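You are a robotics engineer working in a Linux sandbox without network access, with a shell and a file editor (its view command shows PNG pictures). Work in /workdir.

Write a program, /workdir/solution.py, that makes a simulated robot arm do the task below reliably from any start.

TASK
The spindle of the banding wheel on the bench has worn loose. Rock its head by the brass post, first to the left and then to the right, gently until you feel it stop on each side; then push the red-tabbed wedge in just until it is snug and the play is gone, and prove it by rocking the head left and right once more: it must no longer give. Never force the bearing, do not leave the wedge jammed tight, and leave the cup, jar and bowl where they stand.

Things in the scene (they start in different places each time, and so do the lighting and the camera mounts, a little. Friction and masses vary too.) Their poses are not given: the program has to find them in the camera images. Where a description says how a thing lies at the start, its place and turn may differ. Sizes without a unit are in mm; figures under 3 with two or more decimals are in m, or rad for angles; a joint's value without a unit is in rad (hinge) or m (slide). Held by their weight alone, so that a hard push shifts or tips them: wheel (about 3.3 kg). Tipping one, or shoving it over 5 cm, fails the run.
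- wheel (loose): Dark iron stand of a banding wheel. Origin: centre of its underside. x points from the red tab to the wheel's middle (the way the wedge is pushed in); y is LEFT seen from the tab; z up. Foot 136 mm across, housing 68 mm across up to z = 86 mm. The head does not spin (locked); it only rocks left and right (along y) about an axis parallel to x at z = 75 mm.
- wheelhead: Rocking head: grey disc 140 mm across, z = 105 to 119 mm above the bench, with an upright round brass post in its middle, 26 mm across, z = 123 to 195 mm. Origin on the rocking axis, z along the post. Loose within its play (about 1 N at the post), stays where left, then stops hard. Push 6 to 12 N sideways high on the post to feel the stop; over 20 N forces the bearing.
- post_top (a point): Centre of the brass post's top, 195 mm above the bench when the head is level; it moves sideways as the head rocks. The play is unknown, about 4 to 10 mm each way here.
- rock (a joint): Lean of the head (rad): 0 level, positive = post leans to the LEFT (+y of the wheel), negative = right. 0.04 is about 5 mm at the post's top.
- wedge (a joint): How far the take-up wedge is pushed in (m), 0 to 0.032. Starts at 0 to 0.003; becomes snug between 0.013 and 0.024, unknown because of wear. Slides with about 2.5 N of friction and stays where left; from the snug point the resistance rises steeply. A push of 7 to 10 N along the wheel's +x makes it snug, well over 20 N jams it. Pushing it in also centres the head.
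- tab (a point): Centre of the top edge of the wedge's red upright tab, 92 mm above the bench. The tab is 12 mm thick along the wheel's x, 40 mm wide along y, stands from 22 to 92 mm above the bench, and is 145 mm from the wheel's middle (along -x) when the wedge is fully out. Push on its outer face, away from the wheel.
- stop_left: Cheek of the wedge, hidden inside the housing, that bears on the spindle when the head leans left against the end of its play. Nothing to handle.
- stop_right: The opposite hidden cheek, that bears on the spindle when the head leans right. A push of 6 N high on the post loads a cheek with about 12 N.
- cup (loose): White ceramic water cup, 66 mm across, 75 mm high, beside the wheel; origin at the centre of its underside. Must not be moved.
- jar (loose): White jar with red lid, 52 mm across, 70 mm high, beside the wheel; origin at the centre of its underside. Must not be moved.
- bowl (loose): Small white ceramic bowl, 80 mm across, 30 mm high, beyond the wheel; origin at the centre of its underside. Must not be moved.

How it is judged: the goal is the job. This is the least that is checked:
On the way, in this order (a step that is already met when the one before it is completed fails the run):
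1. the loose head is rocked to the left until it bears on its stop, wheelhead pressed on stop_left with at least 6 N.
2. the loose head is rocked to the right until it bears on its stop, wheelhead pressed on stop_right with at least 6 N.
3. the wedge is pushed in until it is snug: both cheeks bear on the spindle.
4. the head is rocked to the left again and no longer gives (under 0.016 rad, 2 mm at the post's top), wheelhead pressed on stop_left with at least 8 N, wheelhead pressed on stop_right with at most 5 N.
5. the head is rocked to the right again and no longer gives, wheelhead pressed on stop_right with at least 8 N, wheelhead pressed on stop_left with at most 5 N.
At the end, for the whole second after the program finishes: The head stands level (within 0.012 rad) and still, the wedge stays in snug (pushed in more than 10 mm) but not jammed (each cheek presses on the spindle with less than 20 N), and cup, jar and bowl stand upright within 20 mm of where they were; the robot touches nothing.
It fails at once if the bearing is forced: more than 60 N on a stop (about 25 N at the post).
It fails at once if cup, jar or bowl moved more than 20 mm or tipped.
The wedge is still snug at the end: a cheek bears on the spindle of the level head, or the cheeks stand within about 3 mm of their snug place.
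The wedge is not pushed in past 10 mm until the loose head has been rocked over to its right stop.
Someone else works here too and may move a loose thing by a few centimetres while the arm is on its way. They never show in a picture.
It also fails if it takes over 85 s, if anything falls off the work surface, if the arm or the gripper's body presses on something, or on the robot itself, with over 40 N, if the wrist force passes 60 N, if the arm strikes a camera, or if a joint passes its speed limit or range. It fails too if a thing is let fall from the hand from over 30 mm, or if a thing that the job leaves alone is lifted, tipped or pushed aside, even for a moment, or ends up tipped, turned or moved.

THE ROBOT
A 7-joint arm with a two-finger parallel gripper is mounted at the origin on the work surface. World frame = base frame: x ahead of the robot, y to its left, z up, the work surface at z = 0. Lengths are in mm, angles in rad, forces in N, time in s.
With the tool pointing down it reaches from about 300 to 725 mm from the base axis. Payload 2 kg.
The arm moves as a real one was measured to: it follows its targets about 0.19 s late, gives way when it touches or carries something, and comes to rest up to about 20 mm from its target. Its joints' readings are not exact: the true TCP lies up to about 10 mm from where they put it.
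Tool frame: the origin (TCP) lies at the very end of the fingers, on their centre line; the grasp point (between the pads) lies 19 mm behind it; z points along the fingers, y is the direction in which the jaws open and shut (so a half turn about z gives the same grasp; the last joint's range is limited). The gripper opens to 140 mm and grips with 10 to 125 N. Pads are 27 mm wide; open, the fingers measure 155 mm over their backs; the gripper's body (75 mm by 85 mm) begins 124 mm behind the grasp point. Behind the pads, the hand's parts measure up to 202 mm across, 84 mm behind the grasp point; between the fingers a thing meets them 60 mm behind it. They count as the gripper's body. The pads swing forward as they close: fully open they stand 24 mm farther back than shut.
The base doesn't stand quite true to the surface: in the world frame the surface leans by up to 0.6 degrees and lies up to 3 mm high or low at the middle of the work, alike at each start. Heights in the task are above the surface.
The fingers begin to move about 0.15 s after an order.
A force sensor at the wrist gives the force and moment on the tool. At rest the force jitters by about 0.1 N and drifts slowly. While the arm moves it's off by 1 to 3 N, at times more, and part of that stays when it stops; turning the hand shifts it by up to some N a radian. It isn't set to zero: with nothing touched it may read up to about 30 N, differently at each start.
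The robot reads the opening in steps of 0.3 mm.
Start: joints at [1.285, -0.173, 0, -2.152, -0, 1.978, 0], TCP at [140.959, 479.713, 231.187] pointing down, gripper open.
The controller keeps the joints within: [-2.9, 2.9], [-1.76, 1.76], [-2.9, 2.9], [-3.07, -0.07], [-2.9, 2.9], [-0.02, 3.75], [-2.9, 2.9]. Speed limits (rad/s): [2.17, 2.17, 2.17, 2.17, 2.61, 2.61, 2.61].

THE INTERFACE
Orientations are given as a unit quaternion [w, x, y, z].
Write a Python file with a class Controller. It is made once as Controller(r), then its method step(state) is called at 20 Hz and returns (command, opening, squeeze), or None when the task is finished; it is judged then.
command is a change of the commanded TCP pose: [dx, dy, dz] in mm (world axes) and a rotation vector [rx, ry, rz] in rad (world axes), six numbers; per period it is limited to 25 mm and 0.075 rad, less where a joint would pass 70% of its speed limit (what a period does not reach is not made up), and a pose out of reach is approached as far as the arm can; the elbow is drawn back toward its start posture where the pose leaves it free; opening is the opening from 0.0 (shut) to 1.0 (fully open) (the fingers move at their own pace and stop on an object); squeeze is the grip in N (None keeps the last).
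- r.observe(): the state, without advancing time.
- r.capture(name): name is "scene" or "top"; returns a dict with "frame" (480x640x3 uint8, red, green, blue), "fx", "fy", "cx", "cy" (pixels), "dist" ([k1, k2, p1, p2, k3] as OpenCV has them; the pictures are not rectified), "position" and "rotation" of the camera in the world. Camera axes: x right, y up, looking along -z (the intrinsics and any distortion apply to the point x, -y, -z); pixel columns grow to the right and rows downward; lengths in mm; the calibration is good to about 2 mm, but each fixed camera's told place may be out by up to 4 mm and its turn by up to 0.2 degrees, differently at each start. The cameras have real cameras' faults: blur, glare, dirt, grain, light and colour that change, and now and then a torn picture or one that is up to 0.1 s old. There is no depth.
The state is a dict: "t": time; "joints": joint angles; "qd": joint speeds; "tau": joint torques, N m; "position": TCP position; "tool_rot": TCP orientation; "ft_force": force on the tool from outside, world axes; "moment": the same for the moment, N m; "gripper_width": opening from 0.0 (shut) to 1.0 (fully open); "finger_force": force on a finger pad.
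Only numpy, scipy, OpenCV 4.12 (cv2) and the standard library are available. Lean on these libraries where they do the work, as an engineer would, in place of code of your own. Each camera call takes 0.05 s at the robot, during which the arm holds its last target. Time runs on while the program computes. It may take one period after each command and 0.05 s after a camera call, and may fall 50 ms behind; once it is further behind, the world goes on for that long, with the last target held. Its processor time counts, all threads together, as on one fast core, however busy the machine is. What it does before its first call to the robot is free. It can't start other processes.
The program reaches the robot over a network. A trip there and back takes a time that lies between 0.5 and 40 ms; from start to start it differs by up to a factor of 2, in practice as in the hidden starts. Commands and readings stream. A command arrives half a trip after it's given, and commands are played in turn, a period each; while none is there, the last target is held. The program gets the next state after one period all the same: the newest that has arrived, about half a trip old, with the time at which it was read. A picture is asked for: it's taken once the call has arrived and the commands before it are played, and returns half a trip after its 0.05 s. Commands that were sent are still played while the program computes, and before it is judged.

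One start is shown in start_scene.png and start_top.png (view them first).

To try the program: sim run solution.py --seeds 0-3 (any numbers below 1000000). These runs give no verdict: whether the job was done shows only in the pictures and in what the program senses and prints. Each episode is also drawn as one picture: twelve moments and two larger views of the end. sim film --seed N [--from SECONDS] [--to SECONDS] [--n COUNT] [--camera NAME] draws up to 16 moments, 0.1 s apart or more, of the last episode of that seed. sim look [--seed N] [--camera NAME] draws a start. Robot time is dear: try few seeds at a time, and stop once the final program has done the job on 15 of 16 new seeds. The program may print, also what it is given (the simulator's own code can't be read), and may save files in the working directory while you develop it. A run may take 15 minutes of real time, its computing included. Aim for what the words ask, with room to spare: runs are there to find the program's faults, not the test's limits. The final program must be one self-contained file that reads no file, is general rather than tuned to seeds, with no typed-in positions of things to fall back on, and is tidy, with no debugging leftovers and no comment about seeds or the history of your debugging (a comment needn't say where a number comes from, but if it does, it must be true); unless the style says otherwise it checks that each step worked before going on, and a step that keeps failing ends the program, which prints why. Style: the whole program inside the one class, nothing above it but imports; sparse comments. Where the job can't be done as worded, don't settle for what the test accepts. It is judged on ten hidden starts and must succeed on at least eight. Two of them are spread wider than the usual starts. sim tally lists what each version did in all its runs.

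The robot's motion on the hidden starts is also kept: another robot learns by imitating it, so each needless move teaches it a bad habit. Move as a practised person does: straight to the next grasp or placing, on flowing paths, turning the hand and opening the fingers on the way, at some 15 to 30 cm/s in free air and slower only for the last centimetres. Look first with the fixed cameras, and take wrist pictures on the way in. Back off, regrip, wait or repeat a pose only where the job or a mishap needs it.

View /workdir/start_scene.png

View /workdir/start_top.png

```bash
cd /workdir; ls -la; sim --help; nproc; python3 -V
```

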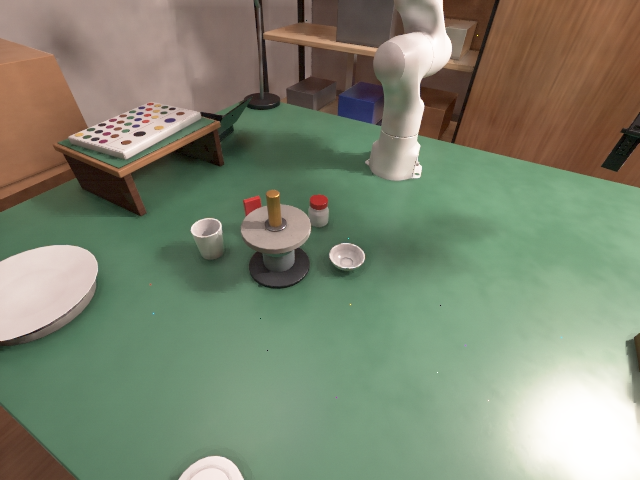

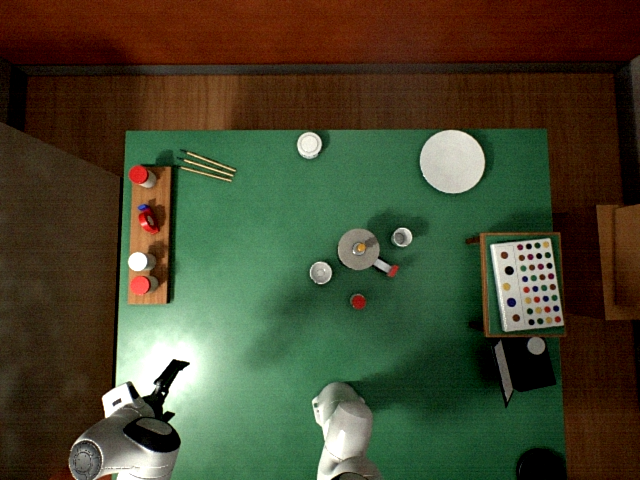

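```text
total 832
drwxr-xr-x  3 agent agent   4096 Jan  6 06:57 .
drwxr-xr-x 23 root  root    4096 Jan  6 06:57 ..
drwxr-xr-x  2 agent agent   4096 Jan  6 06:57 pics
-rw-r--r--  1 agent agent 331847 Jan  1  1970 start_scene.png
-rw-r--r--  1 agent agent 503209 Jan  1  1970 start_top.png
usage: sim [-h] {run,look,film,tally} ...

positional arguments:
  {run,look,film,tally}

options:
  -h, --help            show this help message and exit
4
Python 3.13.15
```

```bash
cd /workdir; sim run --help; sim look --help; sim film --help; sim tally; ls pics; python3 -c "import matplotlib; print(matplotlib.__version__)"; pip list 2>/dev/null
```

```bash
cd /workdir; python3 -c "
import cv2
a=cv2.imread('start_scene.png')[160:310,180:380];b=cv2.imread('start_top.png')[205:325,290:450]
import numpy as np
cv2.imwrite('/tmp/z.png',np.vstack([cv2.resize(a,(1000,750),interpolation=cv2.INTER_CUBIC),cv2.resize(b,(1000,750),interpolation=cv2.INTER_CUBIC)]))"
```

View /tmp/z.png

```text
usage: sim run [-h] [--seeds SEEDS] [--film] program

positional arguments:
  program

options:
  -h, --help     show this help message and exit
  --seeds SEEDS
  --film
usage: sim look [-h] [--seed SEED] [--camera CAMERA]

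options:
  -h, --help       show this help message and exit
  --seed SEED
  --camera CAMERA
usage: sim film [-h] [--seed SEED] [--from START] [--to STOP] [--n N]
                [--camera CAMERA]

options:
  -h, --help       show this help message and exit
  --seed SEED
  --from START
  --to STOP
  --n N
  --camera CAMERA
no runs yet
Traceback (most recent call last):
  File "<string>", line 1, in <module>
    import matplotlib; print(matplotlib.__version__)
    ^^^^^^^^^^^^^^^^^
ModuleNotFoundError: No module named 'matplotlib'
```

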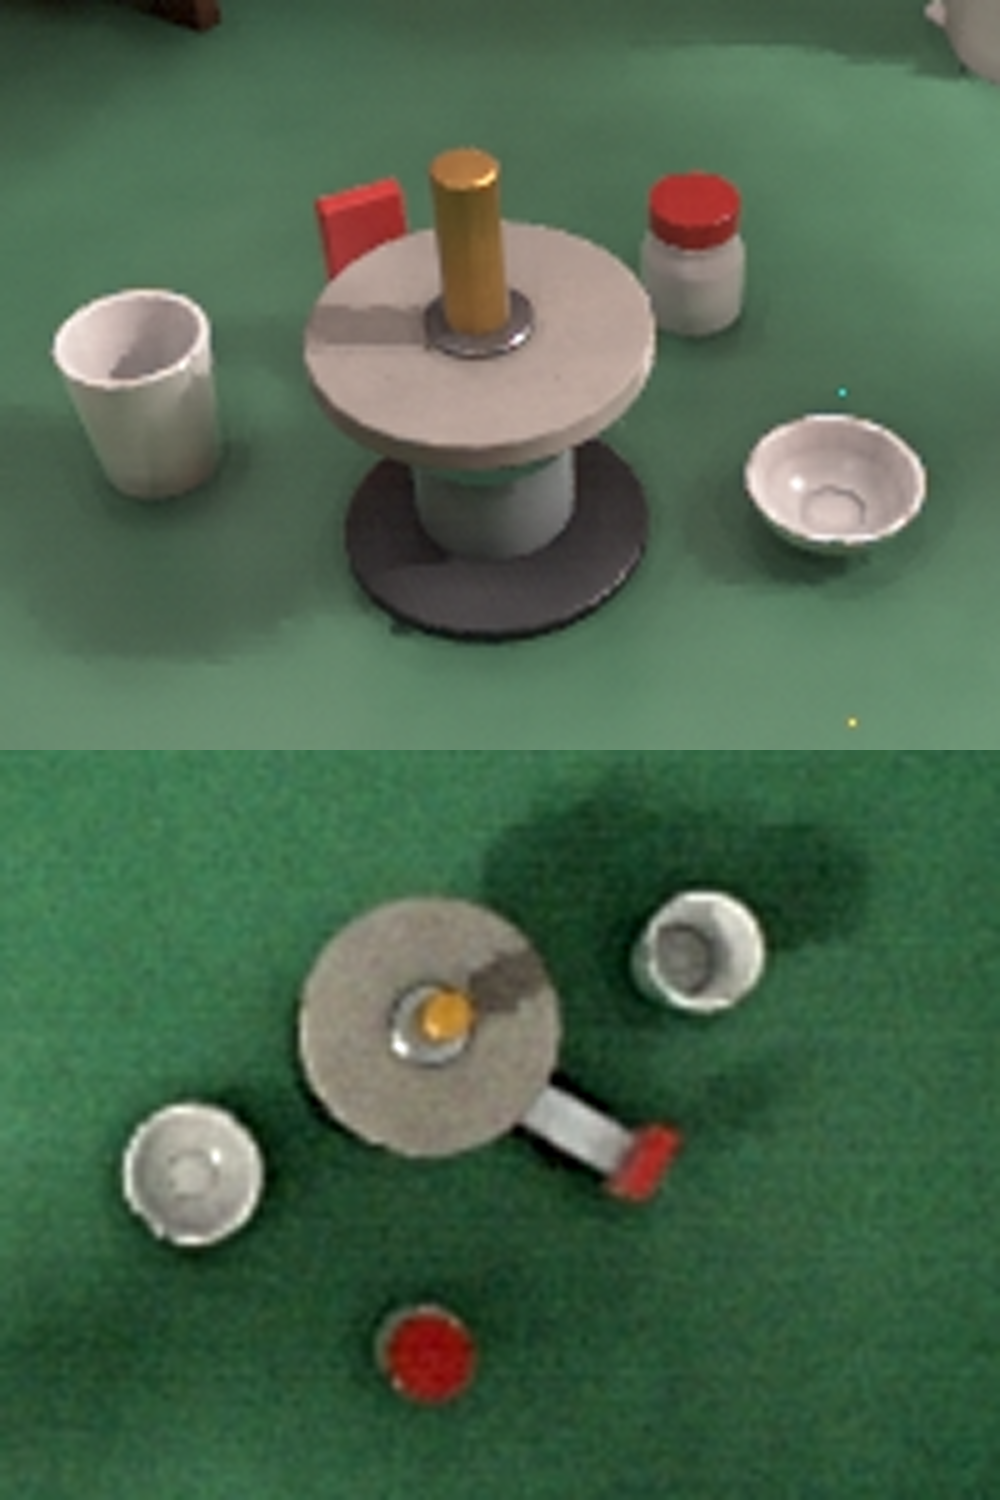

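```bash
cd /workdir; time sim look --seed 1; sim look --seed 1 --camera top; ls pics; mkdir -p data dev; cat > dev/grab.py <<'E'
import numpy as np, pickle, time, os
class Controller:
    def __init__(s, r):
        s.r=r
        d={'state':r.observe()}
        for n in ('top','scene'):
            d[n]=[r.capture(n) for _ in range(3)]
        print(d['state']); 
        for n in ('top','scene'): print({k:v for k,v in d[n][0].items() if k!='frame'})
        pickle.dump(d,open('/workdir/data/g_%d.pkl'%time.time_ns(),'wb'))
    def step(s,st): return None
E
time sim run dev/grab.py --seeds 0-1; ls data pics
```

```text
picture: /workdir/pics/look_1.png
picture: /workdir/pics/look_2.png
look_1.png
look_2.png
seed 0: ran (1.69 s)
  peaks (forces smoothed over 0.04 s; joint_speed as a share of its limit): {'wrist_N': 0.04, 'joint_speed': 0.0}
  printed:
    {'t': 0.0, 'joints': array([ 1.28499749e+00, -1.67806794e-01,  4.97361580e-06, -2.15600022e+00,
           -2.58190428e-07,  1.97802713e+00,  4.77209326e-06]), 'qd': array([-0.00160025, -0.00072064, -0.00136601,  0.00058344,  0.00116277,
            0.00278593,  0.00014606]), 'tau': array([-2.65422488e-01, -2.68315151e+01, -4.84291729e-01,  2.50134279e+01,
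            6.50280858e-01,  2.87286332e+00, -9.97022443e-03]), 'position': array([140.24591535, 477.28953767, 226.34828496]), 'tool_rot': array([ 0.00304625,  0.8005906 ,  0.59919016, -0.00406922]), 'ft_force': array([ 3.05070318,  5.86162357, -9.81810255]), 'moment': array([ 0.15094952, -0.19418172, -0.07074322]), 'finger_force': 0.0, 'gripper_width': 0.9994285714285712}
    {'fx': 350.0733333333333, 'fy': 350.0733333333333, 'cx': 318.3, 'cy': 240.21333333333334, 'dist': array([0., 0., 0., 0., 0.]), 'position': array([ 487.30198217,   43.91266341, 1273.7125386 ]), 'rotation': array([-0.70464669, -0.02267235,  0.02314046,  0.7088184 ])}
    {'fx': 328.79999999999995, 'fy': 328.79999999999995, 'cx': 319.5, 'cy': 239.5, 'dist': array([-0.0076,  0.0103,  0.    ,  0.    ,  0.    ]), 'position': array([946.44242778, 261.45141977, 562.69672764]), 'rotation': array([0.4729484 , 0.20508064, 0.3297487 , 0.79090299])}
seed 1: ran (1.71 s)
  peaks (forces smoothed over 0.04 s; joint_speed as a share of its limit): {'wrist_N': 0.04, 'joint_speed': 0.0}
  printed:
    {'t': 0.0, 'joints': array([ 1.28500061e+00, -1.67803938e-01,  6.27602048e-07, -2.15600333e+00,
            6.22137469e-07,  1.97803537e+00, -1.38758135e-06]), 'qd': array([-0.00136487, -0.00012287,  0.00170497,  0.00197593,  0.00136482,
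            0.00156413,  0.00060721]), 'tau': array([-2.64321622e-01, -2.68233236e+01, -4.80353779e-01,  2.50231790e+01,
            6.57577737e-01,  2.87600943e+00, -1.00984812e-02]), 'position': array([140.24650991, 477.29067076, 226.34610561]), 'tool_rot': array([ 0.00304493,  0.80058922,  0.59919202, -0.00406878]), 'ft_force': array([ 0.8723878 , -5.58936009, -2.53176568]), 'moment': array([-0.06312552,  0.00997185, -0.05865365]), 'finger_force': 0.0, 'gripper_width': 0.9994285714285712}
    {'fx': 350.0733333333333, 'fy': 350.0733333333333, 'cx': 318.3, 'cy': 240.21333333333334, 'dist': array([0., 0., 0., 0., 0.]), 'position': array([ 472.49313655,   53.6880041 , 1296.52492522]), 'rotation': array([-0.69939818, -0.02702912,  0.02560311,  0.71376193])}
    {'fx': 328.79999999999995, 'fy': 328.79999999999995, 'cx': 319.5, 'cy': 239.5, 'dist': array([-0.0076,  0.0103,  0.    ,  0.    ,  0.    ]), 'position': array([948.01163616, 239.52126642, 526.1795586 ]), 'rotation': array([0.49731734, 0.22308647, 0.33302675, 0.76941606])}
2 run
data:
g_1799218721217031075.pkl
g_1799218726251435066.pkl

pics:
look_1.png
look_2.png

real	0m13.338s
user	0m0.031s
sys	0m0.008s

real	0m21.318s
user	0m0.039s
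sys	0m0.006s
```

```bash
cd /workdir; sed -i '/print/d; /for n in (.top.,.scene.): $/d' dev/grab.py; cat dev/grab.py; time sim run dev/grab.py --seeds 2-23 | grep -c ran; python3 -c "
import pickle,glob,cv2,numpy as np
fs=sorted(glob.glob('data/g_*'))
for n,crop in (('top',(slice(130,370),slice(200,520))),('scene',(slice(120,360),slice(140,460)))):
    ims=[pickle.load(open(f,'rb'))[n][0]['frame'][crop][...,::-1] for f in fs]
    cv2.imwrite('/tmp/%s.png'%n,np.vstack([np.hstack(ims[i:i+6]) for i in range(0,24,6)]))
"
```

View /tmp/top.png

View /tmp/scene.png

```text
import numpy as np, pickle, time, os
class Controller:
    def __init__(s, r):
        s.r=r
        d={'state':r.observe()}
        for n in ('top','scene'):
            d[n]=[r.capture(n) for _ in range(3)]
        pickle.dump(d,open('/workdir/data/g_%d.pkl'%time.time_ns(),'wb'))
    def step(s,st): return None
22

real	1m24.752s
user	0m0.055s
sys	0m0.005s
```

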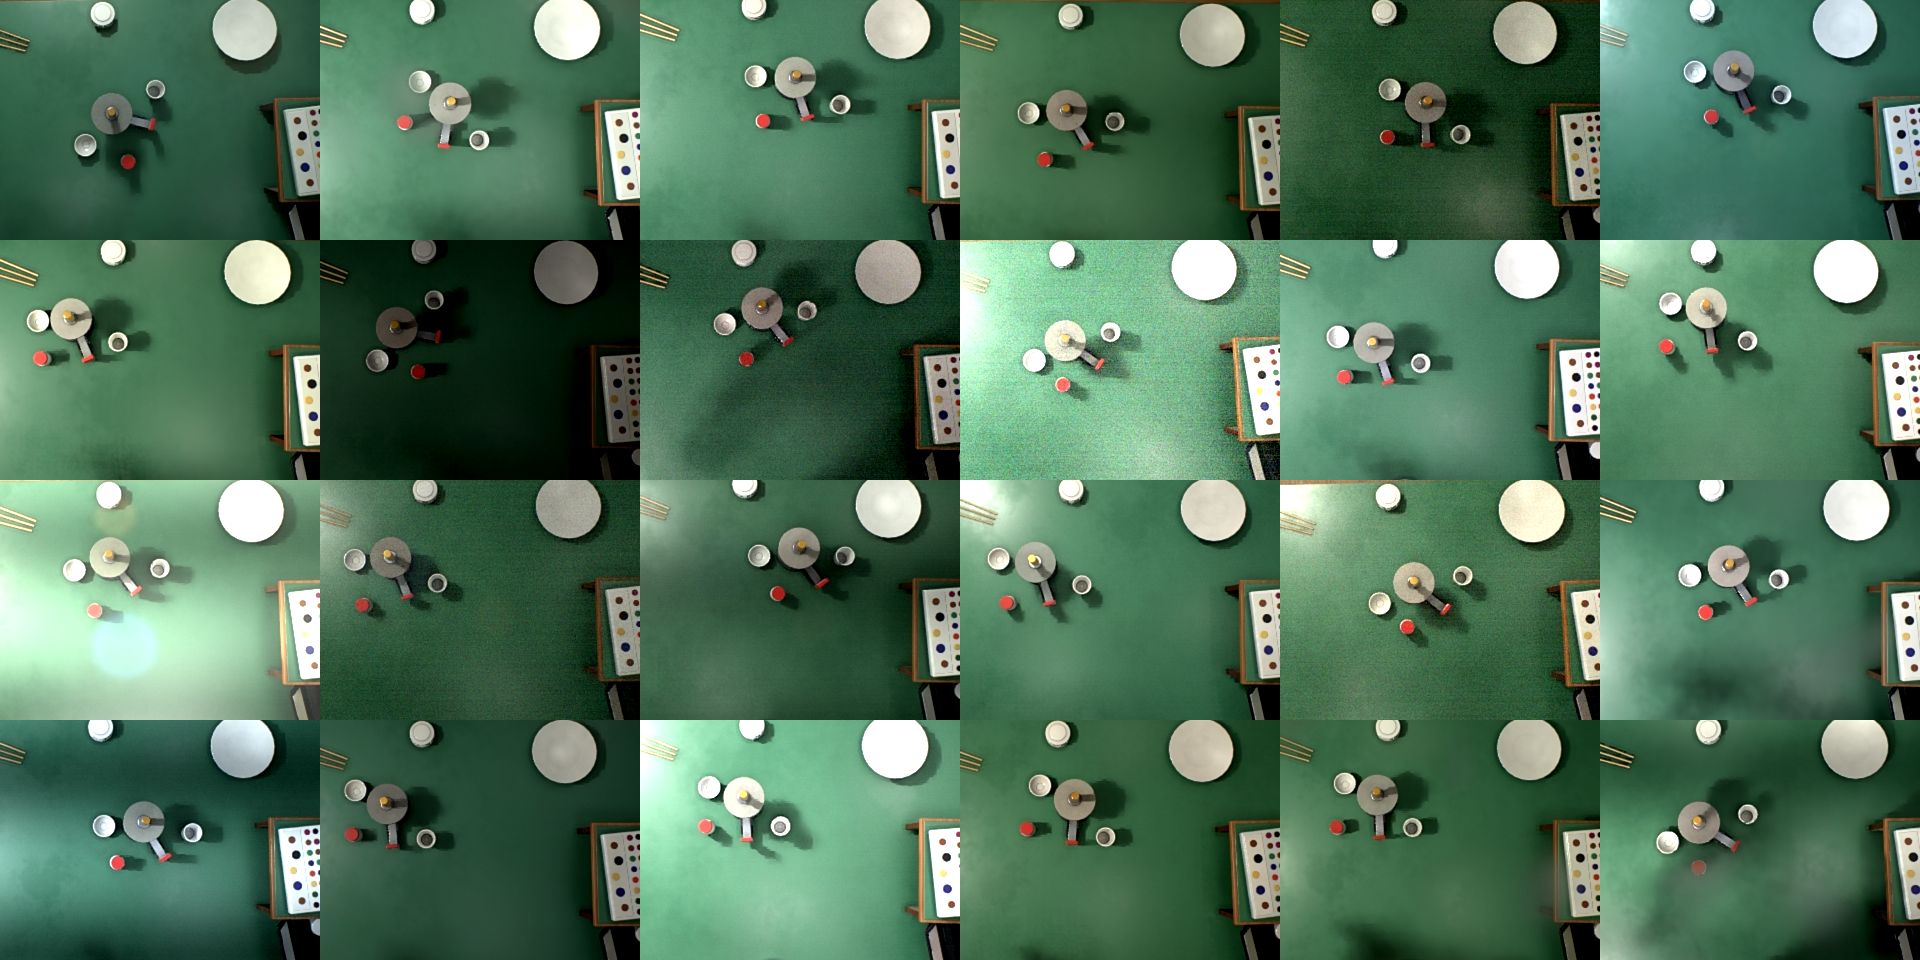

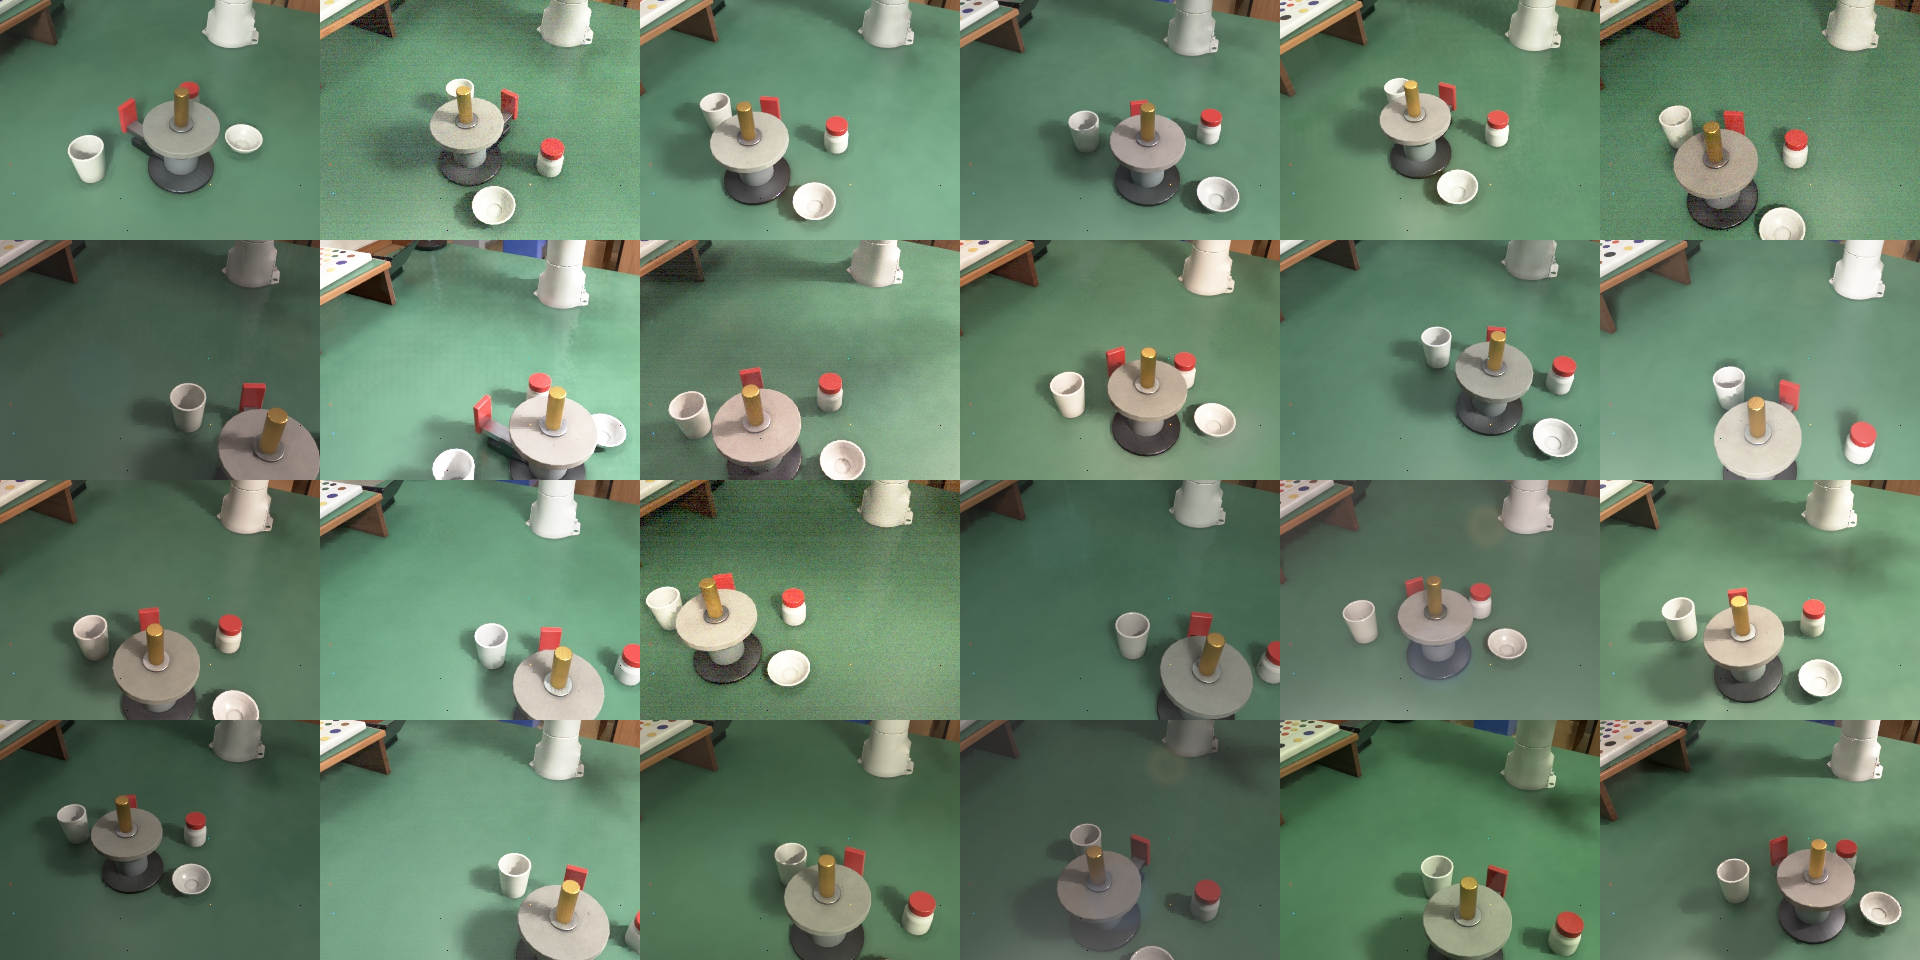

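```bash
cd /workdir; cat > dev/maps.py <<'E'
import pickle,glob,cv2,numpy as np
fs=sorted(glob.glob('data/g_*'))
def maps(f):
    r,g,b=cv2.split(np.log(cv2.GaussianBlur(f.astype(np.float32),(0,0),0.8)+8))
    grey=(r+b)/2-g
    red=r-g-np.abs(g-b)*0.5
    brass=np.minimum(g-b, (r-b)*0.6)-np.maximum(0,(r-g)-(g-b)*.6)
    return grey,brass,red
for n,crop in (('top',(slice(160,320),slice(220,400))),('scene',(slice(170,390),slice(200,460)))):
    rows=[]
    for i in (0,7,9,12,13,15,16,21,23,14):
        f=pickle.load(open(fs[i],'rb'))[n][0]['frame']
        m=maps(f)
        rows.append(np.hstack([f[crop][...,::-1]]+[cv2.cvtColor(np.clip(x[crop]*s+o,0,255).astype(np.uint8),cv2.COLOR_GRAY2BGR) for x,s,o in zip(m,(300,250,250),(200,30,30))]))
    cv2.imwrite('/tmp/%s.png'%n,np.hstack([np.vstack(rows[:5]),np.vstack(rows[5:])]))
E
python3 dev/maps.py
```

View /tmp/top.png

View /tmp/scene.png

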